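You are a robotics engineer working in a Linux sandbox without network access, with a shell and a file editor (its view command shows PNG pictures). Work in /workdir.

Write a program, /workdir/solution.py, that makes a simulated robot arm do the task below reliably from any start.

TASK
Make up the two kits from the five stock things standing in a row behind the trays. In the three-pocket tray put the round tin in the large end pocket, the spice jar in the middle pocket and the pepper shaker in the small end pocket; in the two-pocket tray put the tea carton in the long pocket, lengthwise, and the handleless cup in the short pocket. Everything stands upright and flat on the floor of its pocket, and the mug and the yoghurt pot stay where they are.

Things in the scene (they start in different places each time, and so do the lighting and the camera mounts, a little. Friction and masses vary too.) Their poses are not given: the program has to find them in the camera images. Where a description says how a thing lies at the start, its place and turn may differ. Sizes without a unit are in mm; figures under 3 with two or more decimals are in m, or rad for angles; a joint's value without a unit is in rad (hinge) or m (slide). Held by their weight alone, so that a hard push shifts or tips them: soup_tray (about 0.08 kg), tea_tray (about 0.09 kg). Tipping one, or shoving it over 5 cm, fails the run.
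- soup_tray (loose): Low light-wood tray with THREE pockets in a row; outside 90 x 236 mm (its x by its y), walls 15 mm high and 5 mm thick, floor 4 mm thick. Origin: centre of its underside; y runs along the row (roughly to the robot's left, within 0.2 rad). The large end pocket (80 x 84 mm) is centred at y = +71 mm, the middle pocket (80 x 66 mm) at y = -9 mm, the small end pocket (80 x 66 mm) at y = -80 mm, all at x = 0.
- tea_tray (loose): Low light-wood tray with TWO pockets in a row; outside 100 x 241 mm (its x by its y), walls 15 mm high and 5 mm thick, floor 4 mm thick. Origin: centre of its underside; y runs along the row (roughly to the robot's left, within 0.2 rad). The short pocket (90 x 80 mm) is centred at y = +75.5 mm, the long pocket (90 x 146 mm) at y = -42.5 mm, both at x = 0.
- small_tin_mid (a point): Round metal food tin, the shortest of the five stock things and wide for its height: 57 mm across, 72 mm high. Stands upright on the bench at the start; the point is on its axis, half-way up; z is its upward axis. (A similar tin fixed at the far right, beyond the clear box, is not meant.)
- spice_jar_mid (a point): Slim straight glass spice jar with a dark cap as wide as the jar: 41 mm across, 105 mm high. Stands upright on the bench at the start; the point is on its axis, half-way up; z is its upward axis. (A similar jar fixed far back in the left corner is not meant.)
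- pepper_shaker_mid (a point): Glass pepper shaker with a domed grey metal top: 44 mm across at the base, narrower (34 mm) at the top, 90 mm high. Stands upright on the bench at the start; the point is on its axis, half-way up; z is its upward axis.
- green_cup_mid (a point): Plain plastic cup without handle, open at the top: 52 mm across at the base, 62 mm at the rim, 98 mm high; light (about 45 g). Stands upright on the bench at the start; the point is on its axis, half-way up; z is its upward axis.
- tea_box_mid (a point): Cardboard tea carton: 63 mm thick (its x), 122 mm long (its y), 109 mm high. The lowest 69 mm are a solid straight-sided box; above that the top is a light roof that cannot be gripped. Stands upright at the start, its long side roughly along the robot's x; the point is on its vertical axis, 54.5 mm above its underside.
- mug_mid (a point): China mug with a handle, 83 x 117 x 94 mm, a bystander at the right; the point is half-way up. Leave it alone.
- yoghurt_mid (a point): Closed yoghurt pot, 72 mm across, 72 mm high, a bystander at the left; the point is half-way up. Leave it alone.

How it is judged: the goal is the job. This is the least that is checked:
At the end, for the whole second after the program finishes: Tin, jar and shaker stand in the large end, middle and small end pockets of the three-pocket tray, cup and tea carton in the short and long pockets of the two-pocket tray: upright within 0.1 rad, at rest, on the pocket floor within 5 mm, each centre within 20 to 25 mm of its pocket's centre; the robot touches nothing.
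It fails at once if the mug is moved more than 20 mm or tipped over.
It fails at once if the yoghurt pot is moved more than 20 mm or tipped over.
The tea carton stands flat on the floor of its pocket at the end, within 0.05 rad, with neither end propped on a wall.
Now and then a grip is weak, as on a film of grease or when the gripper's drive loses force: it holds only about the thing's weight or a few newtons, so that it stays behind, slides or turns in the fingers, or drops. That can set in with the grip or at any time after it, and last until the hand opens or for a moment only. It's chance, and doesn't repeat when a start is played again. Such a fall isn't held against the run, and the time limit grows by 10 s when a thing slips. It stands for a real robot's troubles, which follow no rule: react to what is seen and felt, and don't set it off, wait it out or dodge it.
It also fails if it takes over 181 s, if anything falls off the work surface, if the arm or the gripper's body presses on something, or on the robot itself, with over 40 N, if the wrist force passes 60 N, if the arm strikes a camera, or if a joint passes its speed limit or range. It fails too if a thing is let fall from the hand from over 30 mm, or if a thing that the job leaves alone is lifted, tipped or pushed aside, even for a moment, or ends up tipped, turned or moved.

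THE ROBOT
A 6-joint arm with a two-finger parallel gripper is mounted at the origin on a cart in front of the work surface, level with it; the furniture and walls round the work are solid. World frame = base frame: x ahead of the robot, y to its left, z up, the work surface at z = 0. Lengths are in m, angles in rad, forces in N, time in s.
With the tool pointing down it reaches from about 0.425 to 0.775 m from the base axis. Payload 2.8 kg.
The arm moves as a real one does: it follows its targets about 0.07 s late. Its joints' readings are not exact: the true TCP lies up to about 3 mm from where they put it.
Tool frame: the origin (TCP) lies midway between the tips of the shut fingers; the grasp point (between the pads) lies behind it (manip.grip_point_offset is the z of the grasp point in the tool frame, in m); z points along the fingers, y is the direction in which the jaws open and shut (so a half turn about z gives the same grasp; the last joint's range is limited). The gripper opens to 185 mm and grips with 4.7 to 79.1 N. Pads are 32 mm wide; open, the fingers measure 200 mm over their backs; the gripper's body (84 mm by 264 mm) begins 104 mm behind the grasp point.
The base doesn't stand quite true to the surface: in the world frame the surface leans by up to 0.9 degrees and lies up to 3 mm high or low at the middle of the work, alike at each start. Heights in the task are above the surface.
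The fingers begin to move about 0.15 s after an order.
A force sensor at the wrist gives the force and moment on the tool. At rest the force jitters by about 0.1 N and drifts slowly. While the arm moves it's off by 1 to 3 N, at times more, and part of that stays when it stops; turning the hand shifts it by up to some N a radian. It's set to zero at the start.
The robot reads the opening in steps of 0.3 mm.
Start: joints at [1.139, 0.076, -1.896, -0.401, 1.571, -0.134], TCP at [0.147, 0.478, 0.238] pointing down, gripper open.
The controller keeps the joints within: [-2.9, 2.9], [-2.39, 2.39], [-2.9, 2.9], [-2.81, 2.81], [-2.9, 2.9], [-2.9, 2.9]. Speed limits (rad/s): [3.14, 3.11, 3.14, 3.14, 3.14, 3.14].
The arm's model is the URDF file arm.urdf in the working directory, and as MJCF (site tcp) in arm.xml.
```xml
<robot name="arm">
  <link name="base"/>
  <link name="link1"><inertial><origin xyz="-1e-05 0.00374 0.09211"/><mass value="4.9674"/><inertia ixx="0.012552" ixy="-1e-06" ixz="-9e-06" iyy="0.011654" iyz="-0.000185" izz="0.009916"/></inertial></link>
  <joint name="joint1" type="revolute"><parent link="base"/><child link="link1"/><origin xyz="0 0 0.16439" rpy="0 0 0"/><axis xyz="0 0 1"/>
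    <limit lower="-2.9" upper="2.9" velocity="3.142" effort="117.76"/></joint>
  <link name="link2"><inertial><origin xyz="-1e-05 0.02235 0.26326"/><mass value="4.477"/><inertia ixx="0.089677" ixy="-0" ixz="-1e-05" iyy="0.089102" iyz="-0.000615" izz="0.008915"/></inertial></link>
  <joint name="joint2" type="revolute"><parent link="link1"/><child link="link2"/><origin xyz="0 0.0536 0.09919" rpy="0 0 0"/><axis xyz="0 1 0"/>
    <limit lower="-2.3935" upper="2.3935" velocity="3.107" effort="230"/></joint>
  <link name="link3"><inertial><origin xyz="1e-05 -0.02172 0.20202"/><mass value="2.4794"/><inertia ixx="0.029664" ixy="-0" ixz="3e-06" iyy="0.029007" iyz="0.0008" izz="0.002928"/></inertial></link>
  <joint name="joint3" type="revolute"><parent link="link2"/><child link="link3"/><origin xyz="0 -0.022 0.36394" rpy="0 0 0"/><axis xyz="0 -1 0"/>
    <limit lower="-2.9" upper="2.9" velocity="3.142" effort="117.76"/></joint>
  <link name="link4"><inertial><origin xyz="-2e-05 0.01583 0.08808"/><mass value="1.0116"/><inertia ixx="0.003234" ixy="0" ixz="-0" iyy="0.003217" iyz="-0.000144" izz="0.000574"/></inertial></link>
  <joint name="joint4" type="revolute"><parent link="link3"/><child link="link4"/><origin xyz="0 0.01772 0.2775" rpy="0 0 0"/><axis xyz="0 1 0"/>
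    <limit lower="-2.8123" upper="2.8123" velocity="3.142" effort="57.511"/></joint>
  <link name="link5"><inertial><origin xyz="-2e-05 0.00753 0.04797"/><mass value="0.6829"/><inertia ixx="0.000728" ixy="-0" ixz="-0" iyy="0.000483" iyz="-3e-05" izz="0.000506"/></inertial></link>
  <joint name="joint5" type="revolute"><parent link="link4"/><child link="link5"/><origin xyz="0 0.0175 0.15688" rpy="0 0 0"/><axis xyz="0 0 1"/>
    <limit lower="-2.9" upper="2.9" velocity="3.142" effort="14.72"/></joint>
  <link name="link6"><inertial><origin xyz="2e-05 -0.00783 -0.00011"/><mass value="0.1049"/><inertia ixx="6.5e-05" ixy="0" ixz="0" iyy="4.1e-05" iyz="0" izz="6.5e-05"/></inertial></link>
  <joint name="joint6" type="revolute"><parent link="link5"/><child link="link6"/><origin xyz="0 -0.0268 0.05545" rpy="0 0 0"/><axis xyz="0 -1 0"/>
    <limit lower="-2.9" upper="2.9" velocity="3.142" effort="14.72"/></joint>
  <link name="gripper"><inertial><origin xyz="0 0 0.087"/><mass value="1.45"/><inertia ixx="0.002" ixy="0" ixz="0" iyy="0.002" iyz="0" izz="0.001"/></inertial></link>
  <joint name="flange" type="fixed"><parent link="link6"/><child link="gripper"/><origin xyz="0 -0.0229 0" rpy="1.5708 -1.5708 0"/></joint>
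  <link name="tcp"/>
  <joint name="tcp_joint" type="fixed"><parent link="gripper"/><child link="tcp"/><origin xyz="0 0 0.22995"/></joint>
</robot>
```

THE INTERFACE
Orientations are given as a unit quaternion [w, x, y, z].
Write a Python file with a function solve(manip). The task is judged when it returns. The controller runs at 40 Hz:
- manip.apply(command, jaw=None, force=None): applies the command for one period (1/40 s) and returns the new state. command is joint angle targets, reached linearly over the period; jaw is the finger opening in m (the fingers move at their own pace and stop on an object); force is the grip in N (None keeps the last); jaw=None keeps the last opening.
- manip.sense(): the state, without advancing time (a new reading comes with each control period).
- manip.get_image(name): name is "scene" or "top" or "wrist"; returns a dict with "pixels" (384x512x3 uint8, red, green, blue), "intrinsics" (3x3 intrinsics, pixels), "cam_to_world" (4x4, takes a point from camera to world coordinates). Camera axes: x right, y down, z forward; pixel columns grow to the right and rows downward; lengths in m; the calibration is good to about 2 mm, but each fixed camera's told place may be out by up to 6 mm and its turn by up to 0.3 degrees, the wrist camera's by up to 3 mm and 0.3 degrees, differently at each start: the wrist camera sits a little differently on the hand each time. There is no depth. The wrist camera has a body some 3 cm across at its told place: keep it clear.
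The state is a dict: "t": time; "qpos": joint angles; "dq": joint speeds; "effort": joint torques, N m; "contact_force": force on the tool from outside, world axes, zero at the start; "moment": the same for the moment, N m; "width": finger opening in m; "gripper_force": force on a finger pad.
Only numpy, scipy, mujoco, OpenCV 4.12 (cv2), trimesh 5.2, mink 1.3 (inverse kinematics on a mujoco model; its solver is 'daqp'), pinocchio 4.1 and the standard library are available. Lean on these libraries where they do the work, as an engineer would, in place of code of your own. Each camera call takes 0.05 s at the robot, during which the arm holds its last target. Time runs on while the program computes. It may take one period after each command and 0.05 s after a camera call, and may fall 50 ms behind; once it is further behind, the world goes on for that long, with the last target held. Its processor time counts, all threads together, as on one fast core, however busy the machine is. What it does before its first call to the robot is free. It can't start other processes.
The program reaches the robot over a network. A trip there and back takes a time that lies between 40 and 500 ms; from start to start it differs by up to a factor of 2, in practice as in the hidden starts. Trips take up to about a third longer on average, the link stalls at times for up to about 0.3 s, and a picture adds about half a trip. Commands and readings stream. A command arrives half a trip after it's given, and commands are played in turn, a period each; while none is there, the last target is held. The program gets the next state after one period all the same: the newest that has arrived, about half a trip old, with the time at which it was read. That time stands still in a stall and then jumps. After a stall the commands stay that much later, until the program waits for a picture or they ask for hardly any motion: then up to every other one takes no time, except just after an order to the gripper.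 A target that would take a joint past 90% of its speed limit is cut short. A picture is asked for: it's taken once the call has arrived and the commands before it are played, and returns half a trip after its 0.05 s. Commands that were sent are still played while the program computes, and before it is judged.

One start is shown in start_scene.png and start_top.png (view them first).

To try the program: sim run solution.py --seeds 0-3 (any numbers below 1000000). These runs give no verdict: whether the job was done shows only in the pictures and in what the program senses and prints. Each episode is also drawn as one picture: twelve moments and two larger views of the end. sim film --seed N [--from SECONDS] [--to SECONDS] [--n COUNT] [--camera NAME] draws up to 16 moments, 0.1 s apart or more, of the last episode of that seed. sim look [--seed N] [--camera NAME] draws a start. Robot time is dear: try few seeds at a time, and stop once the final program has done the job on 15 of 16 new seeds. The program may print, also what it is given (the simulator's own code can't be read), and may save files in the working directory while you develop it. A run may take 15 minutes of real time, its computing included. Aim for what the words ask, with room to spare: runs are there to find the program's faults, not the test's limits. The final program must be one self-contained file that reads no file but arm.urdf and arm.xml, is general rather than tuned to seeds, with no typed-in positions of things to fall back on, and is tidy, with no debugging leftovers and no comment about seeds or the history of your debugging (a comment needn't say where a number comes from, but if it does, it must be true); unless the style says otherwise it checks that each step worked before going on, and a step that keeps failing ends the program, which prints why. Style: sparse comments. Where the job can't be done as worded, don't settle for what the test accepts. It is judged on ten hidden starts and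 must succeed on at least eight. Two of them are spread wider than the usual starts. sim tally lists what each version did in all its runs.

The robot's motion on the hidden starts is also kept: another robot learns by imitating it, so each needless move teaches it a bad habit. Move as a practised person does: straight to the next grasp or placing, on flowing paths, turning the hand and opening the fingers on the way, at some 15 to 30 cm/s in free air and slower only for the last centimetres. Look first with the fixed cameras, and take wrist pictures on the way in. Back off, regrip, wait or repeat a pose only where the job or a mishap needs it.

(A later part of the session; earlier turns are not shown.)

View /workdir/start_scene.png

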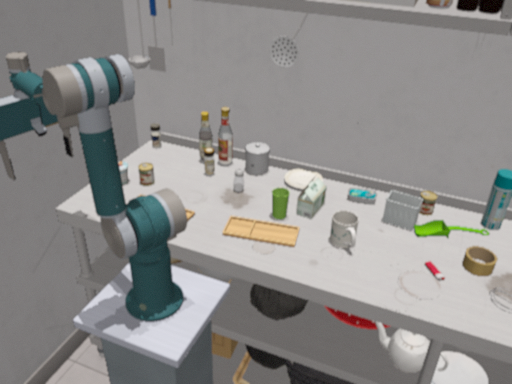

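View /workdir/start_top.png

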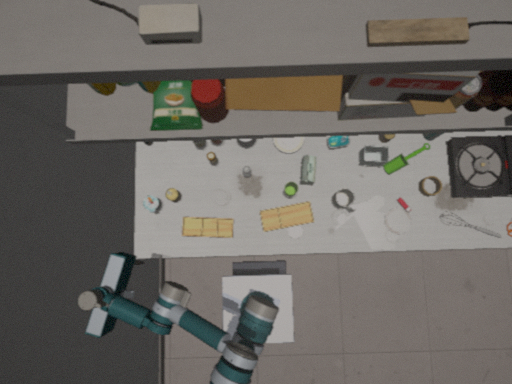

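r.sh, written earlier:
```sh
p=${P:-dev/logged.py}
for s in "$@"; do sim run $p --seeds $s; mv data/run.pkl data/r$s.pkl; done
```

```bash
cd /workdir && cat -n solution.py | sed -n 1,420p
```

```bash
cd /workdir && cat -n solution.py | sed -n 420,900p; cat dev/dry.py; cat dev/r.sh
```

```text
     1	"""Make up two kits: stand five stock things in the pockets of two trays.
     2	
     3	Things are found by fitting their outlines to pictures. A hand pose is
     4	(x, y, z, yaw, tilt, opening): tilt is about the jaw axis, which stays level.
     5	"""
     6	import itertools
     7	from dataclasses import dataclass
     8	
     9	import cv2
    10	import mujoco
    11	import numpy as np
    12	from scipy import ndimage
    13	from scipy.spatial.transform import Rotation
    14	
    15	cv2.setNumThreads(1)
    16	
    17	DT = 1 / 40
    18	FREE_SPEED, CARRY_SPEED, TURN_SPEED, ACCEL = 0.28, 0.21, 1.4, 0.9
    19	GRIP_FORCE = 13.0
    20	FLOOR = 0.004
    21	LOOK_Z = 0.135
    22	HOVER = 0.022
    23	CARRY = 0.055
    24	MARGIN = 0.018
    25	TRIES = 6
    26	POCKETS = {"tin": ("soup tray", 0.071, (0.080, 0.084)),
    27	           "jar": ("soup tray", -0.009, (0.080, 0.066)),
    28	           "shaker": ("soup tray", -0.080, (0.080, 0.066)),
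    29	           "cup": ("tea tray", 0.0755, (0.090, 0.080)),
    30	           "carton": ("tea tray", -0.0425, (0.090, 0.146))}
    31	TRAYS = ("soup tray", "tea tray")
    32	
    33	
    34	class Mishap(Exception):
    35	    """A step did not work and is worth another try."""
    36	
    37	
    38	class Failure(Exception):
    39	    """The job cannot go on."""
    40	
    41	
    42	# Geometry
    43	
    44	def frame(xyz=(0, 0, 0), turn=(0, 0, 0)):
    45	    T = np.eye(4)
    46	    T[:3, :3] = cv2.Rodrigues(np.array(turn, float))[0]
    47	    T[:3, 3] = xyz
    48	    return T
    49	
    50	
    51	def standing(x, y, yaw=0.0, z=0.0):
    52	    return frame((x, y, z), (0, 0, yaw))
    53	
    54	
    55	def moved(T, points):
    56	    return points @ np.swapaxes(T[..., :3, :3], -1, -2) + T[..., None, :3, 3]
    57	
    58	
    59	def heading(v):
    60	    return np.arctan2(v[1], v[0])
    61	
    62	
    63	def lean(pose):
    64	    return np.arccos(np.clip(pose[2, 2], -1, 1))
    65	
    66	
    67	def ramp(x, lo, hi):
    68	    return np.clip((x - lo) / (hi - lo), 0, 1)
    69	
    70	
    71	def grid(*axes):
    72	    return np.stack(np.meshgrid(*axes, indexing="ij"), -1).reshape(-1, len(axes)).astype(float)
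    73	
    74	
    75	def lathe(*rings):
    76	    a = np.linspace(0, 2 * np.pi, 32, endpoint=False)
    77	    return np.vstack([np.c_[r * np.cos(a), r * np.sin(a), np.full(32, z)] for r, z in rings])
    78	
    79	
    80	def block(dx, dy, dz):
    81	    return grid((-dx / 2, dx / 2), (-dy / 2, dy / 2), (0, dz))
    82	
    83	
    84	def tool(hand):
    85	    hand = np.asarray(hand)
    86	    c, s, ct, st = np.cos(hand[..., 3]), np.sin(hand[..., 3]), np.cos(hand[..., 4]), np.sin(hand[..., 4])
    87	    o = np.zeros_like(c)
    88	    return np.stack([c * ct, s, -c * st, hand[..., 0], s * ct, -c, -s * st, hand[..., 1],
    89	                     -st, o, -ct, hand[..., 2], o, o, o, o + 1], -1).reshape(*c.shape, 4, 4)
    90	
    91	
    92	# Everything is planned in the frame of the bench top, whose lean was measured by touch.
    93	BENCH = frame((0, 0, -0.0047), (-0.01035, -0.0075, 0))
    94	TO_BENCH = np.linalg.inv(BENCH)
    95	
    96	FINGER = np.vstack([grid((-0.016, 0, 0.016), (0, 0.0075 - 0.05 * z), (z,)) for z in np.linspace(0, -0.1, 6)])
    97	BODY = np.vstack([grid((-0.042, 0, 0.042), np.linspace(-0.132, 0.132, 11), (-0.112,)),
    98	                  grid((-0.042, 0.042), np.linspace(-0.132, 0.132, 11), (-0.15, -0.19)),
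    99	                  block(0.034, 0.034, 0.034) + (0.083, 0.006, -0.228),
   100	                  lathe((0.05, -0.25), (0.05, -0.36))[::4]])
   101	
   102	
   103	def fingers(opening):
   104	    one = FINGER + np.asarray(opening)[..., None, None] * (0, 0.5, 0)
   105	    return one, one * (1, -1, 1)
   106	
   107	
   108	# Things
   109	
   110	# Membership of a colour, from log(R/G) and log(sqrt(RG)/B) relative to the bench.
   111	COLOURS = {
   112	    "warm": lambda a, b: ramp(b, 0.10, 0.24) * ramp(a, -0.09, -0.04),
   113	    "green": lambda a, b: ramp(-a, 0.07, 0.14) * ramp(b, 0.10, 0.22),
   114	    "mint": lambda a, b: ramp(-a, 0.015, 0.055) * ramp(b, 0.22, 0.14) * ramp(b, -0.06, -0.03),
   115	    "blue": lambda a, b: ramp(-b, 0.015, 0.06),
   116	    "grey": lambda a, b: ramp(np.hypot(a, b / 2), 0.09, 0.03),
   117	}
   118	
   119	
   120	@dataclass(eq=False)
   121	class Thing:
   122	    """A convex solid; its frame is at the centre of its underside."""
   123	    name: str
   124	    hull: np.ndarray
   125	    colour: str = "grey"
   126	    rim: np.ndarray = None
   127	    grip_z: float = 0.0
   128	    good: float = 0.3
   129	    pose: np.ndarray = None
   130	    exact: bool = False
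   131	    size: np.ndarray = None
   132	
   133	    def __post_init__(self):
   134	        self.size = np.ptp(self.hull, axis=0) if self.size is None else np.array(self.size)
   135	        self.round = self.size[0] == self.size[1]
   136	
   137	    def on_axis(self, height, pose=None):
   138	        return (self.pose if pose is None else pose)[:3] @ (0, 0, height, 1)
   139	
   140	    def distance(self, points):
   141	        x, y, z = np.moveaxis(np.abs(moved(np.linalg.inv(self.pose), points) - self.size * (0, 0, 0.5)), -1, 0)
   142	        hx, hy, hz = self.size / 2
   143	        return np.maximum(np.hypot(x, y) - hx if self.round else np.maximum(x - hx, y - hy), z - hz)
   144	
   145	
   146	def make_things():
   147	    def lathed(name, colour, rings, lid=1, **more):
   148	        return Thing(name, lathe(*rings), colour, lathe(*rings[-lid:]), **more)
   149	
   150	    roof = np.vstack([grid((-0.03, 0.03), (-0.061, 0.061), (0.069,)), grid((0.015,), (-0.054, 0.054), (0.108,)),
   151	                      grid((-0.005,), (-0.051, 0.051), (0.105,))])
   152	    shaker = [(0.018, 0), (0.0203, 0.012), (0.0203, 0.022),
   153	              (0.0172, 0.0625), (0.0172, 0.075), (0.0135, 0.083), (0.0093, 0.087), (0.004, 0.09)]
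   154	    return {t.name: t for t in (
   155	        Thing("soup tray", block(0.090, 0.236, 0.015), "warm", good=0.45),
   156	        Thing("tea tray", block(0.100, 0.241, 0.015), "warm", good=0.45),
   157	        Thing("carton", np.vstack([block(0.06, 0.115, 0), roof]), "mint", roof, grip_z=0.043, size=(0.063, 0.122, 0.109)),
   158	        lathed("cup", "green", [(0.026, 0), (0.031, 0.098)], grip_z=0.066),
   159	        lathed("tin", "warm", [(0.0285, 0), (0.0285, 0.072)], grip_z=0.040, good=0.55),
   160	        lathed("jar", "warm", [(0.0205, 0), (0.0205, 0.105)], grip_z=0.072, good=0.55),
   161	        lathed("shaker", "grey", shaker, lid=5, grip_z=0.052, good=0.52, size=(0.044, 0.044, 0.09)),
   162	        lathed("yoghurt", "blue", [(0.027, 0), (0.036, 0.072)]),
   163	        lathed("mug", "grey", [(0.039, 0), (0.0415, 0.094)], good=0.55))}
   164	
   165	
   166	def keep_out(name, low, high):
   167	    size = np.subtract(high, low)
   168	    return Thing(name, block(*size), pose=frame(low + size * (0.5, 0.5, 0)))
   169	
   170	
   171	FURNITURE = [keep_out("back of the bench", (0.755, -1, 0), (1, 1, 0.14)),
   172	             keep_out("bottles", (0.772, 0.15, 0), (1, 0.28, 0.24)),
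   173	             keep_out("right of the bench", (0.64, -1, 0), (1, -0.48, 0.10)),
   174	             keep_out("wall", (0.85, -1, 0), (1, 1, 1)),
   175	             keep_out("shelf", (0.58, -1, 0.66), (1, 1, 1))]
   176	
   177	
   178	# Vision
   179	
   180	class View:
   181	    """A picture as log brightness and shadow-proof chroma, with a mask of what is hidden."""
   182	
   183	    def __init__(self, image):
   184	        self.pose = TO_BENCH @ image["cam_to_world"]
   185	        self.close = self.pose[2, 3] < 0.8
   186	        self.K = image["intrinsics"]
   187	        self.P = self.K @ np.linalg.inv(self.pose)[:3]
   188	        log = np.log(cv2.GaussianBlur(image["pixels"].astype(np.float32), (3, 3), 0.6) + 8)
   189	        self.lab = cv2.transform(log, np.float32([[1 / 3, 1 / 3, 1 / 3], [1, -1, 0], [0.5, 0.5, -1]]))
   190	        few = self.lab[::6, ::6].reshape(-1, 3)
   191	        few = few[(few[:, 0] > 4) & (np.hypot(few[:, 1], few[:, 2] / 2) < 0.1)]
   192	        if len(few):
   193	            self.lab[..., 1:] -= np.median(few[:, 1:], axis=0)
   194	        self.visible = np.ones(log.shape[:2], np.uint8)
   195	        self.maps = {}
   196	        self.searching = False
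   197	
   198	    def project(self, points):
   199	        h = moved(self.P, points)
   200	        return h[..., :2] / h[..., 2:], h[..., 2]
   201	
   202	    def hide(self, points, margin=5):
   203	        uv, depth = self.project(points)
   204	        if depth.min() > 0.02:
   205	            hull = cv2.convexHull(uv.round().astype(np.int32))
   206	            cv2.fillConvexPoly(self.visible, hull, 0)
   207	            cv2.polylines(self.visible, [hull], True, 0, 2 * margin)
   208	
   209	    def discount(self, trays):
   210	        """Readies the view for a search, in which trays and shadows must not pass for things.
   211	
   212	        Tin and jar differ in colour from what is behind; the shaker is bluish or finely shaded."""
   213	        chroma = self.lab[..., 1:] * np.float32((1, 0.5))
   214	        unlike = np.linalg.norm(chroma, axis=-1)
   215	        for tray in trays:
   216	            mask = np.zeros_like(self.visible)
   217	            uv, depth = self.project(moved(tray.pose, tray.hull))
   218	            cv2.fillConvexPoly(mask, cv2.convexHull(uv.round().astype(np.int32)), 1)
   219	            inside = cv2.erode(mask, np.ones((9, 9), np.uint8)) > 0
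   220	            if depth.min() > 0.02 and (inside & (self.visible > 0)).any():
   221	                wood = np.median(chroma[inside & (self.visible > 0)], axis=0)
   222	                share = (chroma @ wood / (wood @ wood)).clip(0.7 * inside, 1.3)
   223	                near = cv2.dilate(mask, np.ones((9, 9), np.uint8)) > 0
   224	                unlike[near] = np.linalg.norm(chroma - share[..., None] * wood, axis=-1)[near]
   225	        spread = ndimage.maximum_filter(cv2.medianBlur(unlike, 3), 5)
   226	        self.features("warm")[..., 3] = ramp(spread, 0.05, 0.11) * self.visible
   227	        light = cv2.GaussianBlur(self.lab[..., 0], (0, 0), 1)
   228	        slope = np.hypot(cv2.Sobel(light, -1, 1, 0), cv2.Sobel(light, -1, 0, 1))
   229	        shaded = ramp(cv2.medianBlur(cv2.convertScaleAbs(slope, alpha=1000), 21), 60.0, 120.0)
   230	        _, a, b = cv2.split(cv2.GaussianBlur(self.lab, (0, 0), 1.5))
   231	        glassy = np.maximum(ramp(-b, 0.008, 0.02), shaded * ramp(b, 0.03, 0.01)) * ramp(np.abs(a), 0.05, 0.03)
   232	        self.features("grey")[..., 3] = glassy * self.visible
   233	        self.searching = True
   234	
   235	    def features(self, colour):
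   236	        if colour not in self.maps:
   237	            light, a, b = cv2.split(self.lab)
   238	            member = COLOURS[colour](a, b)
   239	            if colour == "mint" and self.close:  # fill in the carton's print
   240	                member = cv2.morphologyEx(cv2.medianBlur(member, 3), cv2.MORPH_CLOSE, np.ones((11, 11)))
   241	            self.maps[colour] = cv2.merge([light, 4 * a, 1.5 * b, member])
   242	        return self.maps[colour]
   243	
   244	    def probes(self, thing, pose, gap, count=56):
   245	        """Points inside, outside and along the thing's outline and rim, in its own frame."""
   246	        loops = [(thing.hull, count)]
   247	        if thing.rim is not None and np.linalg.solve(pose, self.pose[:, 3])[2] > 0:
   248	            loops.append((thing.rim, count // 2 if thing.round else count))
   249	        probes = []
   250	        for points, n in loops:
   251	            uv, depth = self.project(moved(pose, points))
   252	            order = cv2.convexHull(uv.astype(np.float32), returnPoints=False).ravel()
   253	            order = np.append(order, order[0])
   254	            legs = np.diff(uv[order], axis=0)
   255	            lengths = np.linalg.norm(legs, axis=1) + 1e-9
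   256	            where = np.interp((np.arange(n) + 0.5) / n * lengths.sum(),
   257	                              np.r_[0, lengths.cumsum()], np.arange(len(order)))
   258	            i, part = where.astype(int), (where % 1)[:, None]
   259	            at = uv[order[i]] + part * legs[i]
   260	            far = 1 / ((1 - part) / depth[order[i], None] + part / depth[order[i + 1], None])
   261	            along = legs[i] / lengths[i, None] * np.maximum(1.2, gap * self.K[0, 0] / far)
   262	            out = along[:, ::-1] * (1, -1)
   263	            probes.append([np.c_[(at + d) * far, far] for d in (-out, out, -along, along)])
   264	        return moved(np.linalg.inv(pose) @ self.pose, np.concatenate(probes, axis=1) @ np.linalg.inv(self.K).T)
   265	
   266	    def shown(self, thing, pose):
   267	        """The share of the thing's outline that is in sight."""
   268	        if self.project(moved(pose, thing.hull))[1].min() < 0.03:
   269	            return 0.0
   270	        uv = self.project(moved(pose, self.probes(thing, pose, 0)[:1]))[0].astype(np.float32)
   271	        return cv2.remap(self.visible, uv, None, cv2.INTER_NEAREST).mean()
   272	
   273	    def match(self, thing, poses, gap, least=0.7):
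   274	        """How well the outline fits at neighbouring poses, if at `least` that share is in sight."""
   275	        probes = self.probes(thing, poses[len(poses) // 2], gap)
   276	        n = probes.shape[1]
   277	        points = np.c_[probes.reshape(-1, 3), np.ones(4 * n)].astype(np.float32)
   278	        h = ((self.P @ poses).astype(np.float32).reshape(-1, 4) @ points.T).reshape(-1, 3, 4 * n)
   279	        u, v = h[:, 0] / h[:, 2], h[:, 1] / h[:, 2]
   280	        f = cv2.remap(self.features(thing.colour), u, v, cv2.INTER_LINEAR).reshape(-1, 4, n, 4)
   281	        shown = cv2.remap(self.visible, u, v, cv2.INTER_NEAREST)
   282	        shown = shown[:, :n] * shown[:, n:2 * n]
   283	        inner, step = f[:, 0, :, 3], f[:, ::2] - f[:, 1::2]
   284	        change = np.sqrt(step[..., 0] ** 2 + step[..., 1] ** 2 + step[..., 2] ** 2)
   285	        edge = np.maximum(change[:, 0] - change[:, 1], 0)
   286	        if self.searching and thing.colour in ("grey", "warm"):
   287	            if thing.colour == "grey":
   288	                core = [(w[:, n:2 * n] + w.mean(1, keepdims=True)) / 2 for w in (u, v)]
   289	                inner = 0.8 * cv2.remap(self.features("grey"), *core, cv2.INTER_NEAREST)[..., 3]
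   290	            fit = (0.2 + 0.8 * edge / (edge + 0.06)) * (0.25 + 0.75 * ramp(inner.mean(1, keepdims=True), 0, 0.7))
   291	        elif thing.colour == "grey":
   292	            fit = edge / (edge + 0.04) * inner
   293	        elif thing.colour == "warm" and thing.round and self.close:
   294	            fit = edge / (edge + 0.08)
   295	        else:
   296	            fit = (edge / (edge + 0.2) * (0.5 + 0.5 * inner) + step[:, 0, :, 3]) / 2
   297	        score = (fit * shown).sum(1) / np.maximum(shown.sum(1), least * n)
   298	        return score + self.dome(poses) if thing.name == "shaker" and not self.close else score
   299	
   300	    def dome(self, poses):
   301	        """Bonus for the shaker's top being lighter than the near side of its cap."""
   302	        a = heading(np.linalg.solve(poses[len(poses) // 2], self.pose[:, 3])) + np.array([-0.8, 0, 0.8])
   303	        spots = np.r_[[(0, 0, 0.088)], np.c_[0.017 * np.cos(a), 0.017 * np.sin(a), [0.074] * 3]]
   304	        uv = self.project(moved(poses, spots))[0].astype(np.float32)
   305	        light = cv2.remap(self.lab, uv, None, cv2.INTER_LINEAR)[..., 0]
   306	        shown = cv2.remap(self.visible, uv, None, cv2.INTER_NEAREST).min(1)
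   307	        return 0.2 * shown * np.clip((light[:, :1] - light[:, 1:]) / 0.15, -1, 1).mean(1)
   308	
   309	    def wrong_way(self, thing, pose):
   310	        """Penalty for a lying jar whose foot isn't the lighter end, or tin whose foot isn't the redder."""
   311	        channel = {"jar": 0, "tin": 1}.get(thing.name)
   312	        if channel is None or lean(pose) < 1:
   313	            return 0.0
   314	        a, z = grid(np.linspace(-1, 1, 15), (0.008, 0.0095, 0.011)).T
   315	        a = a + heading(np.linalg.solve(pose, self.pose[:, 3]))
   316	        side = thing.size[0] / 2 * np.c_[np.cos(a), np.sin(a)]
   317	        uv = self.project(moved(pose, np.array([np.c_[side, z], np.c_[side, thing.size[2] - z]])))[0]
   318	        foot, head = cv2.remap(self.lab, uv.astype(np.float32), None, cv2.INTER_LINEAR)[..., channel].mean(1)
   319	        return 0.2 * ramp(head - foot, -0.15, 0.15)
   320	
   321	
   322	def varied(pose, pivot, axes, offsets):
   323	    """The pose shifted along (0-2) or turned about (3-5) the axes of the pivot frame."""
   324	    change = np.zeros((len(offsets), 6))
   325	    change[:, axes] = offsets
   326	    T = np.tile(np.eye(4), (len(offsets), 1, 1))
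   327	    T[:, :3, :3] = Rotation.from_rotvec(change[:, 3:]).as_matrix()
   328	    T[:, :3, 3] = change[:, :3]
   329	    return pivot @ T @ np.linalg.inv(pivot) @ pose
   330	
   331	
   332	def refine(view, thing, pose, reach, step=0.003, least=0.7, stay=0.0):
   333	    """Coarse-to-fine fit of a resting thing; `stay` is the cost of a 1 cm shift."""
   334	    origin = pose[:2, 3]
   335	    turns = not thing.round or lean(pose) > 0.5
   336	    while step > 0.0003:
   337	        n = max(2, round(reach / step))
   338	        span = np.arange(-n, n + 1) * step
   339	        spin = np.arange(-2, 3) * 2 * step / thing.size.max() if turns else (0,)
   340	        poses = varied(pose, frame(thing.on_axis(thing.size[2] / 2, pose)), [0, 1, 5], grid(span, span, spin))
   341	        scores = view.match(thing, poses, step, least)
   342	        best = np.argmax(scores - stay * 1e4 * ((poses[:, :2, 3] - origin) ** 2).sum(1))
   343	        pose, score = poses[best], scores[best]
   344	        step, reach = step / 2, 0
   345	    return pose, score
   346	
   347	
   348	def score_map(view, thing, rests, xs, ys, tile=21):
   349	    scores = np.zeros((len(rests), len(xs), len(ys)))
   350	    for k, i, j in itertools.product(range(len(rests)), range(0, len(xs), tile), range(0, len(ys), tile)):
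   351	        places = grid(xs[i:i + tile], ys[j:j + tile])
   352	        poses = np.tile(rests[k], (len(places), 1, 1))
   353	        poses[:, :2, 3] += places
   354	        patch = scores[k, i:i + tile, j:j + tile]
   355	        patch[:] = view.match(thing, poses, xs[1] - xs[0]).reshape(patch.shape)
   356	    return scores
   357	
   358	
   359	def search(views, thing, rests, area, step, others=(), count=1):
   360	    """The best poses over an area (x0, x1, y0, y1) that do not run into other things."""
   361	    xs, ys = np.arange(*area[:2], step), np.arange(*area[2:], step)
   362	    scores = score_map(views[0], thing, rests, xs, ys)
   363	    for view in views[1:]:
   364	        scores += ndimage.maximum_filter(score_map(view, thing, rests, xs, ys), (1, 5, 5))
   365	    best = scores.max(0)
   366	    for other in others:
   367	        best[other.distance(grid(xs, ys, (0.01,))).reshape(best.shape) < thing.size[0] / 2 - 0.004] = 0
   368	    peaks = np.argwhere(best == ndimage.maximum_filter(best, 9))
   369	    peaks = peaks[np.argsort(-best[tuple(peaks.T)])[:count]]
   370	    return [(frame((xs[i], ys[j], 0)) @ rests[scores[:, i, j].argmax()], best[i, j]) for i, j in peaks]
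   371	
   372	
   373	def survey(things, top, scene):
   374	    """Finds everything in the fixed cameras, the most distinct things first.
   375	
   376	    Returns the other likely places of the last and least distinct, the shaker."""
   377	    def turned(*yaws):
   378	        return [standing(0, 0, yaw) for yaw in yaws]
   379	
   380	    found = [things[name] for name in TRAYS]
   381	    seeds = search([top], found[0], turned(-0.2, -0.1, 0, 0.1, 0.2), (0.28, 0.58, -0.42, 0.42), 0.01, count=12)
   382	    first = seeds[0][0]
   383	    second = next((p for p, _ in seeds if np.linalg.norm(p[:2, 3] - first[:2, 3]) > 0.2), first)
   384	    fits = [[refine(top, tray, p, 0.012) for tray, p in zip(found, order)]
   385	            for order in ((first, second), (second, first))]
   386	    for tray, (pose, score) in zip(found, max(fits, key=lambda f: f[0][1] + f[1][1])):
   387	        if score < tray.good or second is first:
   388	            raise Failure(f"the {tray.name} is not to be seen")
   389	        tray.pose = pose
   390	
   391	    row = (0.44, 0.75, -0.46, 0.46)
   392	    for name, views, rests, area, step in (
   393	            ("cup", [top], turned(0), row, 0.006),
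   394	            ("carton", [top], turned(*np.pi / 2 + np.linspace(-1.1, 1.1, 11)), row, 0.008),
   395	            ("yoghurt", [top], turned(0), (0.3, 0.7, 0.2, 0.56), 0.006),
   396	            ("tin", [top], turned(0), row, 0.004),
   397	            ("jar", [top], turned(0), row, 0.004),
   398	            ("mug", [top, scene], turned(0), (0.3, 0.68, -0.6, -0.2), 0.005),
   399	            ("shaker", [top, scene], turned(0), row, 0.004)):
   400	        thing = things[name]
   401	        fits = search(views, thing, rests, area, step, found, count=3)
   402	        thing.pose, score = fits[0]
   403	        if name != "shaker":
   404	            thing.pose, score = refine(top, thing, thing.pose, 0.006, 0.002)
   405	        if score < 0.2:
   406	            raise Failure(f"the {name} is not to be seen")
   407	        found.append(thing)
   408	        for view in (top, scene):
   409	            view.hide(moved(thing.pose, thing.hull), 1)
   410	    return [pose[:2, 3] for pose, rival in fits[1:] if rival > score - 0.2]
   411	
   412	
   413	def fit_in_hand(view, thing, wrist, held):
   414	    """The thing's pose in the tool frame, and whether it has slid or turned there."""
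   415	    def best(pose, axes, offsets, gap):
   416	        poses = varied(pose, pads, axes, offsets)
   417	        inside = np.linalg.inv(wrist) @ poses
   418	        turn = np.linalg.norm(inside[:, :3, 2] - held[:3, 2], axis=1)
   419	        shift = np.linalg.norm(moved(inside, pinch)[:, 0, :2], axis=1)
   420	        scores = view.match(thing, poses, gap, least=0.4) - 0.25 * turn - 0.1 * (shift / 0.008) ** 2
```

```text
   420	        scores = view.match(thing, poses, gap, least=0.4) - 0.25 * turn - 0.1 * (shift / 0.008) ** 2
   421	        return poses[scores.argmax()], scores.max()
   422	
   423	    def polish(pose, free):
   424	        for step in (0.003, 0.0015, 0.0015, 0.0007):
   425	            span = np.arange(-2, 3) * step
   426	            pose, score = best(pose, [0, 1], grid(span, span), step)
   427	            if free:
   428	                pose, score = best(pose, [0, 2, 4], grid(span, 1.5 * span, 15 * span), step)
   429	        return pose, score
   430	
   431	    pads = wrist @ frame((0, 0, -0.015))
   432	    pinch = moved(np.linalg.inv(wrist @ held), pads[None, :3, 3])
   433	    firm, firm_score = polish(wrist @ held, False)
   434	    slides = grid(np.arange(-3, 4) * 0.004, np.arange(-2, 8) * 0.005)
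   435	    seeds = [best(pose, [0, 2], slides, 0.003) for pose in varied(firm, pads, [4], grid(np.linspace(-0.6, 0.6, 9)))]
   436	    loose, loose_score = polish(max(seeds, key=lambda s: s[1])[0], True)
   437	    firm, loose = np.linalg.solve(wrist, firm), np.linalg.solve(wrist, loose)
   438	    print("   ", np.round([firm_score, loose_score], 2), (loose - held)[:3, 2:].T.round(3).tolist())  #DBG
   439	    if loose_score < firm_score + (0.1 if thing.round else 0.18):
   440	        return firm, False
   441	    if abs(loose[2, 3] - firm[2, 3]) > 0.008 or np.linalg.norm(loose[:3, 2] - firm[:3, 2]) > 0.12:
   442	        return loose, True
   443	    firm[:2, 3] = loose[:2, 3]
   444	    return firm, False
   445	
   446	
   447	def resting(thing, pose, level=0.0):
   448	    return frame((0, 0, level - moved(pose, thing.hull)[:, 2].min())) @ pose
   449	
   450	
   451	def find_lost(view, thing, area, trays):
   452	    """The best fit of a thing that may stand, lie, or be propped on a tray's wall."""
   453	    def off_trays(points):
   454	        return min(tray.distance(points * (1, 1, 0) + (0, 0, 0.005)).min() for tray in trays)
   455	
   456	    view.discount(trays)
   457	    middle = thing.size[2] / 2
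   458	    sides = [(0, 1, 0)] if thing.round else [(0, 1, 0), (0, -1, 0), (1, 0, 0), (-1, 0, 0)]
   459	    fits = []
   460	    for side in np.pi / 2 * np.array([(0, 0, 0), *sides]):
   461	        yaws = np.arange(16) * np.pi / 8 if side.any() or not thing.round else (0,)
   462	        rests = [resting(thing, standing(0, 0, yaw) @ frame(turn=side) @ frame((0, 0, -middle))) for yaw in yaws]
   463	        for seed, _ in search([view], thing, rests, area, 0.006, count=3):
   464	            centre = thing.on_axis(middle, seed)
   465	            seed = resting(thing, seed, FLOOR * (off_trays(centre[None]) < 0))
   466	            for pose in varied(seed, frame(centre), [5], grid((0, np.pi)[:len(yaws)])):
   467	                pose, score = refine(view, thing, pose, 0.008, 0.004)
   468	                fits.append((pose, score - view.wrong_way(thing, pose)))
   469	                if off_trays(moved(pose, thing.hull)) < 0.01 and score > thing.good / 2:
   470	                    pose, score = fit_propped(view, thing, pose)
   471	                    fits.append((pose, score - view.wrong_way(thing, pose) - (0.04 if side.any() else 0.08)))
   472	    print("    lost", [(round(float(c), 2), thing.on_axis(middle, p).round(3).tolist(), p[:3, 2].round(2).tolist()) for p, c in sorted(fits, key=lambda f: -f[1])[:3]])  #DBG
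   473	    return max(fits, key=lambda f: f[1])
   474	
   475	
   476	def fit_propped(view, thing, pose):
   477	    def best(pose, axes, offsets, gap):
   478	        poses = varied(pose, frame(thing.on_axis(0.7 * thing.size[2], pose)), axes, offsets)
   479	        lowest = moved(poses, thing.hull[::1 + 3 * thing.round])[..., 2].min(1)
   480	        poses[:, 2, 3] += lowest.clip(0, 0.015 if lean(pose) > 1 else FLOOR) - lowest
   481	        scores = view.match(thing, poses, gap)
   482	        return poses[scores.argmax()], scores.max()
   483	
   484	    span = np.arange(-2, 3)
   485	    tilts = varied(pose, frame(thing.on_axis(0.7 * thing.size[2], pose)), [3, 4], grid(span * 0.14, span * 0.14))
   486	    pose, _ = max((best(p, [0, 1, 2], grid(span, span, (-2, 0, 2)) * 0.004, 0.003) for p in tilts), key=lambda f: f[1])
   487	    for step in (0.002, 0.002, 0.001, 0.001, 0.0006):
   488	        pose, _ = best(pose, [3, 4, 5], grid(span, span, span) * 15 * step, step)
   489	        pose, score = best(pose, [0, 1, 2], grid(span, span, 2 * span) * step, step)
   490	    return pose, score
   491	
   492	
   493	# Motion
   494	
   495	def profile(distance, speed, accel=ACCEL):
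   496	    """Progress from 0 to 1, a value per period, with bounded speed, acceleration and jerk."""
   497	    distance = abs(distance)
   498	    if distance < 1e-5:
   499	        return np.ones(1)
   500	    speed = min(speed, np.sqrt(distance * accel))
   501	    pace = np.ones(1)
   502	    for seconds in (distance / speed, speed / accel, 0.12):
   503	        pace = np.convolve(pace, np.ones(int(np.ceil(seconds / DT))))
   504	    return pace.cumsum() / pace.sum()
   505	
   506	
   507	def arch(start, goal, top, speed, rise=0.0, fall=0.0, bulge=0.0):
   508	    """Up to a height, across and down, blended but for a straight `rise` and `fall`."""
   509	    change = goal - start
   510	    span = np.hypot(*change[:2])
   511	    up, down = profile(top - start[2], 0.8 * speed, 0.55), profile(top - goal[2], 0.7 * speed, 0.55)
   512	    across = max(profile(np.hypot(span, 2.3 * bulge), speed), profile(np.hypot(*change[3:5]), TURN_SPEED, 4),
   513	                 profile(change[5], 0.15, 2), key=len)
   514	    lead = min(len(up), np.searchsorted(up * (top - start[2]), rise))
   515	    trail = min(len(down), np.searchsorted(down[::-1] * (goal[2] - top), fall - top + goal[2]))
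   516	    n = max(lead + len(across) + trail, len(up) + len(down))
   517	
   518	    def padded(values, before):
   519	        return np.r_[np.zeros(before), values, np.ones(n - before - len(values))]
   520	
   521	    u = padded(across, lead)
   522	    path = start + u[:, None] * change
   523	    path[:, :2] += (4 * bulge * u * (1 - u))[:, None] * (-change[1], change[0]) / (span + 1e-9)
   524	    path[:, 2] = start[2] + padded(up, 0) * (top - start[2]) + padded(down, n - len(down)) * (goal[2] - top)
   525	    return path
   526	
   527	
   528	def clearances(hands, obstacles, load=None):
   529	    """Distance from the hand and its load to each obstacle and, last, to the bench."""
   530	    points = [np.tile(BODY, (len(hands), 1, 1)), *fingers(hands[:, 5])]
   531	    if load is not None:
   532	        points.append(np.tile(load, (len(hands), 1, 1)))
   533	    points = moved(tool(hands), np.concatenate(points, axis=1))
   534	    bench = np.minimum(points[..., 2].min(1), points[:, :len(BODY), 2].min(1) - 0.018)
   535	    return np.array([o.distance(points).min(1) for o in obstacles] + [bench])
   536	
   537	
   538	class Arm:
   539	    # Narrower than the joints' ranges: clear of singular poses and of the arm itself.
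   540	    LOW = np.array([-1.6, -1.2, -2.84, -2.1, 0.4, -2.75])
   541	    HIGH = np.array([1.6, 1.7, -0.25, 1.9, 2.74, 2.75])
   542	
   543	    def __init__(self, manip):
   544	        self.manip = manip
   545	        self.model = mujoco.MjModel.from_xml_path("arm.xml")
   546	        self.data = mujoco.MjData(self.model)
   547	        self.state = manip.sense()
   548	        T = self.sensed()
   549	        self.hand = np.r_[T[:3, 3], heading(T[:, 0]), 0, self.state["width"]]
   550	        self.q = self.ik(self.hand, self.state["qpos"])
   551	        self.ease = self.state["qpos"] - self.q
   552	
   553	    def fk(self, q):
   554	        self.data.qpos[:] = q
   555	        mujoco.mj_kinematics(self.model, self.data)
   556	        T = np.eye(4)
   557	        T[:3, :3], T[:3, 3] = self.data.site_xmat[0].reshape(3, 3), self.data.site_xpos[0]
   558	        return T
   559	
   560	    def sensed(self):
   561	        return TO_BENCH @ self.fk(self.state["qpos"])
   562	
   563	    def ik(self, hand, q):
   564	        goal, J = BENCH @ tool(hand), np.zeros((6, 6))
   565	        for _ in range(15):
   566	            T = self.fk(q)
   567	            error = np.append(goal[:3, 3] - T[:3, 3], cv2.Rodrigues(goal[:3, :3] @ T[:3, :3].T)[0])
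   568	            if np.abs(error).max() < 3e-5:
   569	                return q
   570	            mujoco.mj_comPos(self.model, self.data)
   571	            mujoco.mj_jacSite(self.model, self.data, J[:3], J[3:], 0)
   572	            q = q + np.clip(np.linalg.solve(J.T @ J + 1e-6 * np.eye(6), J.T @ error), -0.5, 0.5)
   573	        return None
   574	
   575	    def can_follow(self, hands, q=None):
   576	        q = self.q if q is None else q
   577	        for hand in hands:
   578	            q = self.ik(hand, q)
   579	            if q is None or (q < self.LOW).any() or (q > self.HIGH).any():
   580	                return False
   581	            if not 0.2 < self.data.body("link4").xpos[2] < 0.6:
   582	                return False
   583	        return True
   584	
   585	    def can_reach(self, hand):
   586	        bearing = heading(hand)
   587	        upright = np.r_[hand[:4], 0, 0]
   588	        q = self.ik(upright, np.array([bearing, 0.55, -2.15, -1.15, np.pi / 2, bearing - hand[3]]))
   589	        if q is not None and hand[4]:
   590	            q = self.ik((upright + hand) / 2, q)
   591	        return q is not None and self.can_follow([hand], q)
   592	
   593	    def step(self, hand):
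   594	        q = self.ik(hand, self.q)
   595	        if q is None:
   596	            raise Failure("a pose is out of reach")
   597	        parts = int(np.abs(q - self.q).max() / (2.4 * DT)) + 1
   598	        for target in np.linspace(self.q, q, parts + 1)[1:]:
   599	            self.ease *= 0.9
   600	            self.state = self.manip.apply(target + self.ease, jaw=float(hand[5]), force=GRIP_FORCE)
   601	        self.q, self.hand = q, np.array(hand)
   602	
   603	    def follow(self, path, alarm, jaw=None):
   604	        """Runs the path. If the alarm is raised, brakes along it and returns False."""
   605	        if jaw is not None:
   606	            path = np.c_[path[:, :5], np.full(len(path), jaw)]
   607	        for i, hand in enumerate(path):
   608	            self.step(hand)
   609	            if alarm():
   610	                for k in i + np.linspace(0.8, 0, 5).cumsum():
   611	                    self.step([np.interp(k, np.arange(len(path)), column) for column in path.T])
   612	                return False
   613	        return True
   614	
   615	    def wait(self, done, seconds, jaw=None):
   616	        hand = self.hand if jaw is None else np.r_[self.hand[:5], jaw]
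   617	        for _ in range(round(seconds / DT)):
   618	            self.step(hand)
   619	            if done():
   620	                return True
   621	        return False
   622	
   623	    def force_alarm(self, limit):
   624	        limit += np.linalg.norm(self.state["contact_force"])
   625	        return lambda: np.linalg.norm(self.state["contact_force"]) > limit
   626	
   627	    def gripping(self):
   628	        return self.state["gripper_force"] > 0.7 * GRIP_FORCE
   629	
   630	    def lost_hold(self, width):
   631	        return self.state["width"] < width - (0.002 if self.state["gripper_force"] < 1 else 0.008)
   632	
   633	    def empty(self):
   634	        return self.state["width"] < 0.012
   635	
   636	    def look(self):
   637	        """A wrist picture with the hand masked, and the tool's pose at that moment."""
   638	        view = View(self.manip.get_image("wrist"))
   639	        self.state = self.manip.sense()
   640	        wrist = self.sensed()
   641	        for finger in fingers(self.state["width"]):
   642	            view.hide(moved(wrist, finger), 6)
   643	        view.visible[326:] = 0
   644	        return view, wrist
   645	
   646	
   647	# The job
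   648	
   649	def outline_points(thing):
   650	    base = lathe((thing.size[0] / 2, 0))[::2]
   651	    if not thing.round:
   652	        corners = block(*thing.size)[[0, 2, 6, 4]]
   653	        base = np.linspace(corners, np.roll(corners, 1, axis=0), 6).reshape(-1, 3)
   654	    return np.vstack([base + (0, 0, z) for z in np.linspace(0, thing.size[2], 4)])
   655	
   656	
   657	def gripped(thing, wrist):
   658	    """The thing's pose in the tool frame once the jaws have centred and squared it."""
   659	    held = np.linalg.solve(wrist, thing.pose)
   660	    height = thing.grip_z if lean(thing.pose) < 0.6 else thing.size[2] / 2
   661	    point = thing.on_axis(height, held) * (1, 0, 1)
   662	    spin = round(np.arctan2(held[1, 0], held[1, 1]) / (np.pi / 2)) * np.pi / 2
   663	    return frame(point, (0, np.arctan2(held[0, 2], held[2, 2]), 0)) @ standing(0, 0, spin, -height)
   664	
   665	
   666	class Job:
   667	    def __init__(self, manip):
   668	        self.manip = manip
   669	        self.arm = Arm(manip)
   670	        self.things = make_things()
   671	        self.trays = [self.things[name] for name in TRAYS]
   672	        self.guesses = []
   673	        self.troubled = set()
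   674	        self.tries = dict.fromkeys(POCKETS, 0)
   675	
   676	    # Planning
   677	
   678	    def obstacles(self, but=None):
   679	        mug = self.things["mug"].pose[:3, 3]
   680	        handle = keep_out("mug handle", mug + (-0.05, -0.08, 0), mug + (0.05, -0.03, 0.09))
   681	        return [t for t in self.things.values() if t is not but] + [handle] + FURNITURE
   682	
   683	    def pocket(self, thing):
   684	        tray, y = POCKETS[thing.name][:2]
   685	        return self.things[tray].pose @ frame((0, y, FLOOR))
   686	
   687	    def in_pocket(self, thing):
   688	        base = moved(np.linalg.solve(self.pocket(thing), thing.pose), outline_points(thing) * (1, 1, 0))
   689	        play = (np.array(POCKETS[thing.name][2]) / 2 - np.abs(base[:, :2])).min()
   690	        return lean(thing.pose) < 0.3 and play > (0.001 if lean(thing.pose) < 0.05 else 0.004)
   691	
   692	    def route(self, goal, speed, thing=None, held=None, floor=0.0, rise=0.0):
   693	        """The quickest arch to the goal that keeps clear of everything."""
   694	        start = self.arm.hand.copy()
   695	        load = None
   696	        if held is not None:
   697	            start[5] = goal[5]
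   698	            load = moved(held, outline_points(thing))
   699	        obstacles = self.obstacles(thing)
   700	        ends = clearances(np.array([start, goal]), obstacles, load) - 0.002
   701	        low = max(start[2], goal[2], floor)
   702	        span = np.hypot(*(goal - start)[:2])
   703	        options = []
   704	        for top in low + np.array([0, 0.02, 0.045, 0.075, 0.1]):
   705	            rises = {max(rise, k * (top - start[2])) for k in (0.25, 0.55, 0.85)}
   706	            falls = {k * (top - goal[2]) for k in (0, 0.4, 0.8)}
   707	            bulges = (0, -0.03, 0.03, -0.06, 0.06) if top < low + 0.03 and span > 0.1 else (0,)
   708	            for up, down, bulge in itertools.product(rises, falls, bulges):
   709	                path = arch(start, goal, top, speed, up, down, bulge)
   710	                options.append((len(path) * DT + 8 * (top - low) + 4 * abs(bulge), path))
   711	        least, chosen = 0.006, None
   712	        for _, path in sorted(options, key=lambda o: o[0]):
   713	            hands = path[::3]
   714	            away = [np.linalg.norm(hands[:, :2] - end[:2], axis=1) for end in (start, goal)]
   715	            need = np.minimum(ends[:, :1] + 0.3 * away[0], ends[:, 1:] + 0.3 * away[1]).clip(max=MARGIN)
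   716	            lack = (need - clearances(hands, obstacles, load)).max()
   717	            if lack < least and self.arm.can_follow(hands[::2]):
   718	                least, chosen = lack, path
   719	                if lack <= 0:
   720	                    break
   721	        if chosen is None:
   722	            raise Mishap("there is no clear way")
   723	        return chosen
   724	
   725	    def easiest(self, hands, effort, thing):
   726	        """Yields the cost and pose of the reachable hand poses with room round them."""
   727	        hands = np.array(hands)
   728	        gaps = clearances(hands, self.obstacles(thing))
   729	        room = gaps[:-1].min(0)
   730	        cost = effort + 30 * np.maximum(0.014 - room, 0)
   731	        for i in np.argsort(cost):
   732	            if room[i] > 0.002 and gaps[-1, i] > 0.004 and self.arm.can_reach(hands[i]):
   733	                yield cost[i], hands[i]
   734	
   735	    def grasps(self, thing):
   736	        """From above; a lying thing is taken aslant, so that it can be stood up."""
   737	        options = []
   738	        if lean(thing.pose) < 0.6:
   739	            if thing.round and lean(thing.pose) < 0.1:
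   740	                yaws = self.arm.hand[3] + np.arange(-13, 14) * 0.25
   741	            else:
   742	                yaws = heading(thing.pose[:, 2 if thing.round else 1]) + np.arange(-1, 2) * np.pi
   743	            shifts = (0,) if thing.round else (0, -0.012, 0.012, -0.024, 0.024)
   744	            for yaw, shift, spare in itertools.product(yaws, shifts, (0.03, 0.022, 0.016, 0.011)):
   745	                point = thing.pose[:3] @ (0, shift, thing.grip_z, 1)
   746	                effort = 0.1 * abs(yaw) + 12 * abs(shift) + 400 * (0.03 - spare) ** 2 + 4 * (0.03 - spare)
   747	                options.append((*point, yaw, 0, thing.size[0] + spare, effort))
   748	        else:
   749	            level = np.abs(thing.pose[2, :2]).argmin()
   750	            along = thing.pose[:3, 2] if thing.round else np.cross(thing.pose[:3, level], (0, 0, 1))
   751	            along = along * np.sign(along @ thing.pose[:3, 2])
   752	            best = 0.55 * thing.size[2] if thing.round else thing.grip_z
   753	            for k, slant, height, depth, spare in itertools.product(
   754	                    range(-1, 2), (0.1, 0.3, 0.55, 0.8, 1.0), best - np.array([0, 0.014, 0.028, -0.014]),
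   755	                    (0.014, 0.008, 0.003), (0.032, 0.014)):
   756	                hand = np.r_[thing.on_axis(height), heading(along) + k * np.pi, slant * (-1) ** k, thing.size[level] + spare]
   757	                hand[:3] += depth * tool(hand)[:3, 2]
   758	                options.append((*hand, 0.4 * abs(slant - 0.8) + 12 * abs(height - best) - 15 * depth - 12 * spare))
   759	        options = np.array(options)
   760	        return self.easiest(options[:, :6], options[:, 6] + 0.06 * np.abs(options[:, 3] - self.arm.hand[3]), thing)
   761	
   762	    def hands_for(self, thing, held, site, yaws):
   763	        """Hand poses, near the given yaws, that set the held thing on a standing or lying site."""
   764	        tilt = np.arctan2(-held[0, 2], -held[2, 2])
   765	        lying = lean(site) > 1
   766	        if lying:
   767	            tilt -= np.sign(tilt) * np.pi / 2
   768	        if lying or not thing.round:
   769	            axis, period = (2, 2 * np.pi) if lying else (1, np.pi)
   770	            square = heading(site[:, axis]) - heading((tool([0, 0, 0, 0, tilt]) @ held)[:, axis])
   771	            yaws = square + period * np.unique(np.round((np.array(yaws) - square) / period))
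   772	        width = np.ptp(moved(held, outline_points(thing))[:, 1])
   773	        hands = np.array([[0, 0, 0, yaw, tilt, width + 0.018] for yaw in yaws])
   774	        poses = tool(hands) @ held
   775	        hands[:, :2] = site[:2, 3] - poses[:, :2, 3]
   776	        hands[:, 2] = site[2, 3] - moved(poses, thing.hull)[..., 2].min(1)
   777	        return hands
   778	
   779	    def placing(self, thing, held, site, yaw):
   780	        hands = self.hands_for(thing, held, site, yaw + np.arange(-20, 21) * 0.2)
   781	        body = moved(tool(hands[0]) @ held, outline_points(thing))
   782	        others = [o for o in self.obstacles(thing) if o not in self.trays or site[2, 3] < FLOOR / 2]
   783	        if min(o.distance(body).min() for o in others) < 0.003:
   784	            return None
   785	        return next(self.easiest(hands, 0.02 * np.abs(hands[:, 3]) + 0.06 * np.abs(hands[:, 3] - yaw), thing), (0, None))[1]
   786	
   787	    def free_sites(self, thing):
   788	        """Nearby room on the bench: sites to stand the thing on, and sites to lay it on."""
   789	        spots = grid(np.arange(0.44, 0.61, 0.04), np.arange(-0.36, 0.37, 0.04), (0.01,))
   790	        room = np.min([o.distance(spots) for o in self.obstacles(thing)], axis=0) - thing.size[1] / 2
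   791	        cost = np.linalg.norm(spots - thing.pose[:3, 3], axis=1) - 5 * room.clip(max=0.11)
   792	        spots = [spots[i, :2] for i in np.argsort(cost) if room[i] > 0.025][:8]
   793	        flat = frame(turn=(0, np.pi / 2, 0)) @ frame((0, 0, -thing.size[2] / 2))
   794	        return ([standing(*spot, yaw) for spot in spots for yaw in ((0,) if thing.round else (0, np.pi / 2))],
   795	                [standing(*spot, heading(spot) + yaw) @ flat for spot in spots for yaw in (1.2, -1.2, 0)])
   796	
   797	    def plan(self, thing):
   798	        """A grasp, a placing and its site: the pocket (None), or the bench if the thing can't go there yet."""
   799	        grasps, choices = (grasp for _, grasp in self.grasps(thing)), [[None]]
   800	        if lean(thing.pose) > 0.6:
   801	            grasps = list(grasps)
   802	            upright, lying = self.free_sites(thing)
   803	            choices = [[None] + upright, lying]
   804	        for sites in choices:
   805	            tried = set()
   806	            for grasp in grasps:
   807	                held = gripped(thing, tool(grasp))
   808	                key = (*grasp[3:5], round(held[0, 3], 2))
   809	                if key not in tried:
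   810	                    tried.add(key)
   811	                    for site in sites:
   812	                        place = self.placing(thing, held, self.pocket(thing) if site is None else site, grasp[3])
   813	                        if place is not None:
   814	                            return grasp, place, site
   815	        raise Mishap("there is no room to move it")
   816	
   817	    def next_thing(self, todo):
   818	        def cost(thing):
   819	            way = np.linspace(thing.on_axis(0.05), self.pocket(thing)[:3, 3] + (0, 0, 0.05), 15)
   820	            room = min(o.distance(way).min() for o in self.obstacles(thing)) - thing.size[0] / 2
   821	            grasp = next(self.grasps(thing), (9,))[0]
   822	            astray = thing.name == "shaker" and len(self.guesses) > 0 or lean(thing.pose) > 0.1
   823	            return grasp + np.linalg.norm(thing.pose[:2, 3] - self.arm.hand[:2]) + 0.2 * (room < MARGIN) - 3 * astray
   824	        return min(todo, key=cost)
   825	
   826	    # Looking
   827	
   828	    def update(self, view, target=None, busy=None):
   829	        """Refits what the wrist camera sees, but for the busy thing, and returns what it found.
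   830	
   831	        Things it hasn't seen yet are shifted by the fixed cameras' error near them."""
   832	        aligned = any(t.exact and t.colour != "grey" for t in self.things.values())
   833	        found, shifts = [], []
   834	        for thing in sorted(self.things.values(), key=lambda t: (t is not target, t in self.trays)):
   835	            tray = thing in self.trays
   836	            shown = view.shown(thing, thing.pose)
   837	            if thing is not busy and (shown > 0.3 if tray or thing is target else shown > 0.65 and not thing.exact):
   838	                reach = 0.021 if thing is target or not aligned else 0.015
   839	                pose, score = refine(view, thing, thing.pose, reach, least=0.3 if tray else 0.7, stay=0.02 * tray)
   840	                if tray and score < thing.good and shown > 0.45:
   841	                    pose, score = self.find_shoved(view, thing)
   842	                print("   ", thing.name, ((pose - thing.pose)[:2, 3] * 1e3).round(1), round(float(score), 2), round(view.shown(thing, pose), 2), thing.exact)  #DBG
   843	                if score > thing.good:
   844	                    found.append(thing)
   845	                    if not thing.exact and thing.colour != "grey":
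   846	                        shifts.append((pose[:3, 3], pose[:3, 3] - thing.pose[:3, 3]))
   847	                    thing.pose, thing.exact = pose, True
   848	            if not tray and (thing is not busy or self.arm.state["gripper_force"] > 1):
   849	                view.hide(moved(thing.pose, thing.hull), 5)
   850	        for thing in self.things.values():
   851	            if shifts and not thing.exact:
   852	                places, errors = np.swapaxes(shifts, 0, 1)
   853	                near = np.exp(-((places - thing.pose[:3, 3]) ** 2).sum(1) / 0.25 ** 2)
   854	                thing.pose = frame(near @ errors / (near.sum() + 0.3 * aligned)) @ thing.pose
   855	        return found
   856	
   857	    def find_shoved(self, view, tray):
   858	        (x, y), yaw = tray.pose[:2, 3], heading(tray.pose[:, 0])
   859	        rests = [standing(0, 0, yaw + turn) for turn in np.linspace(-0.4, 0.4, 11)]
   860	        seed = search([view], tray, rests, (x - 0.05, x + 0.051, y - 0.05, y + 0.051), 0.005)[0][0]
   861	        pose, score = refine(view, tray, seed, 0.006, least=0.45)
   862	        if score > tray.good:
   863	            for name in POCKETS:
   864	                thing = self.things[name]
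   865	                if POCKETS[name][0] == tray.name and self.in_pocket(thing):
   866	                    thing.pose = pose @ np.linalg.solve(tray.pose, thing.pose)
   867	        return pose, score
   868	
   869	    def spot(self, thing, x, y, reach):
   870	        """Searches a wrist picture for a thing that may have fallen."""
   871	        view = self.arm.look()[0]
   872	        self.update(view, busy=thing)
   873	        area = max(x - reach, 0.27), min(x + reach, 0.76), y - reach, y + reach
   874	        pose, score = find_lost(view, thing, area, self.trays)
   875	        if score > thing.good:
   876	            thing.pose, thing.exact = pose, True
   877	        return score > thing.good
   878	
   879	    def locate(self, thing):
   880	        """Looks for a thing from above, beginning where it was last known to be."""
   881	        arm = self.arm
   882	        last = thing.on_axis(thing.size[2] / 2)[:2]
   883	        around = last + np.array([(0.08, 0.1), (0.08, -0.1), (-0.1, 0), (0.15, 0.3), (0.15, -0.3), (-0.1, 0.3), (-0.1, -0.3)])
   884	        for x, y in [last, *self.guesses, *around]:
   885	            over = np.clip((x, y), (0.3, -0.42), (0.64, 0.42))
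   886	            over *= np.clip(np.hypot(*over), 0.38, 0.7) / np.hypot(*over)
   887	            self.go(np.r_[over, 0.19, np.clip(arm.hand[3], -0.8, 0.8), 0, arm.hand[5]], rise=0.14 - arm.hand[2])
   888	            if self.spot(thing, x, y, 0.2):
   889	                return
   890	        raise Failure(f"the {thing.name} is nowhere to be seen")
   891	
   892	    # Handling
   893	
   894	    def go(self, goal, rise=0.0):
   895	        if not self.arm.follow(self.route(goal, FREE_SPEED, rise=rise), self.arm.force_alarm(12)):
   896	            raise Mishap("the hand met something")
   897	
   898	    def move(self, thing):
   899	        """Picks the thing up and sets it down; True if it surely stands in its pocket."""
   900	        arm = self.arm
import sys,pickle,time;sys.path[:0]=['.','dev']
import solution as S
from solution import *
from show import draw
_s=S.search
def spy(views,thing,rests,area,step,others=(),count=1):
    r=_s(views,thing,rests,area,step,others,max(count,2));info[thing.name]=[round(float(x[1]),2) for x in r[:2]];return r
S.search=spy
ims=[]
for s in range(int(sys.argv[1]),int(sys.argv[2])):
    d=pickle.load(open(f'data/s{s}.pkl','rb'));info={}
    class M:
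        n=0;vm=0;q=d['s']['qpos']
        def sense(s): return d['s']
        def apply(s,q,**k): s.n+=1;s.vm=max(s.vm,abs(q-s.q).max()*40);s.q=q;return d['s']
    m=M();J=Job(m);A=J.arm;top=View(d['top']);g=survey(J.things,top,View(d['scene']))
    im=cv2.resize(d['top']['pixels'],None,fx=2,fy=2,interpolation=cv2.INTER_CUBIC)
    for t in J.things.values(): draw(im,top,t,t.pose,2)
    c=(top.project(np.array([[.52,0,0.]]))[0][0]*2).astype(int);im=im[c[1]-115:c[1]+115,c[0]-250:c[0]+250].copy();cv2.putText(im,str(s),(5,220),0,.7,(255,255,0),2);ims.append(im)
    todo=[J.things[k] for k in POCKETS];o=[];slow=0
    try:
      while todo:
        t0=time.time();t=J.next_thing(todo);todo.remove(t);gr,pl,_=J.plan(t)
        p=J.route(np.r_[gr[:2],LOOK_Z,gr[3:]],FREE_SPEED);slow=max(slow,time.time()-t0);A.follow(p,lambda:0)
        gr,pl,_=J.plan(t);room=clearances(gr[None],J.obstacles(t))[:-1].min();J.go(gr);h=gripped(t,tool(gr))
        t0=time.time();p=J.route(np.r_[pl[:2],pl[2]+HOVER,pl[3:5],t.size[0]],CARRY_SPEED,t,h,pl[2]+CARRY,.022);slow=max(slow,time.time()-t0);A.follow(p,lambda:0);A.step(pl);m.vm=min(m.vm,9);t.pose=tool(pl)@h
        o.append(f'{t.name[:3]} sp{(gr[5]-t.size[0])*1e3:.0f} rm{min(room,.099)*1e3:.0f} h{(p[:,2].max()-pl[2])*1e3:.0f}')
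    except Mishap as e: o.append(f'!!!!{t.name} {e}')
    print(s,info['shaker'],info['mug'],len(g),o,m.n/40,round(slow,2))
while len(ims)%4: ims.append(ims[0]*0)
cv2.imwrite(f'pics/d{sys.argv[1]}.png',np.vstack([np.hstack(ims[i:i+4]) for i in range(0,len(ims),4)])[...,::-1])
p=${P:-dev/logged.py}
for s in "$@"; do sim run $p --seeds $s; mv data/run.pkl data/r$s.pkl; done
```

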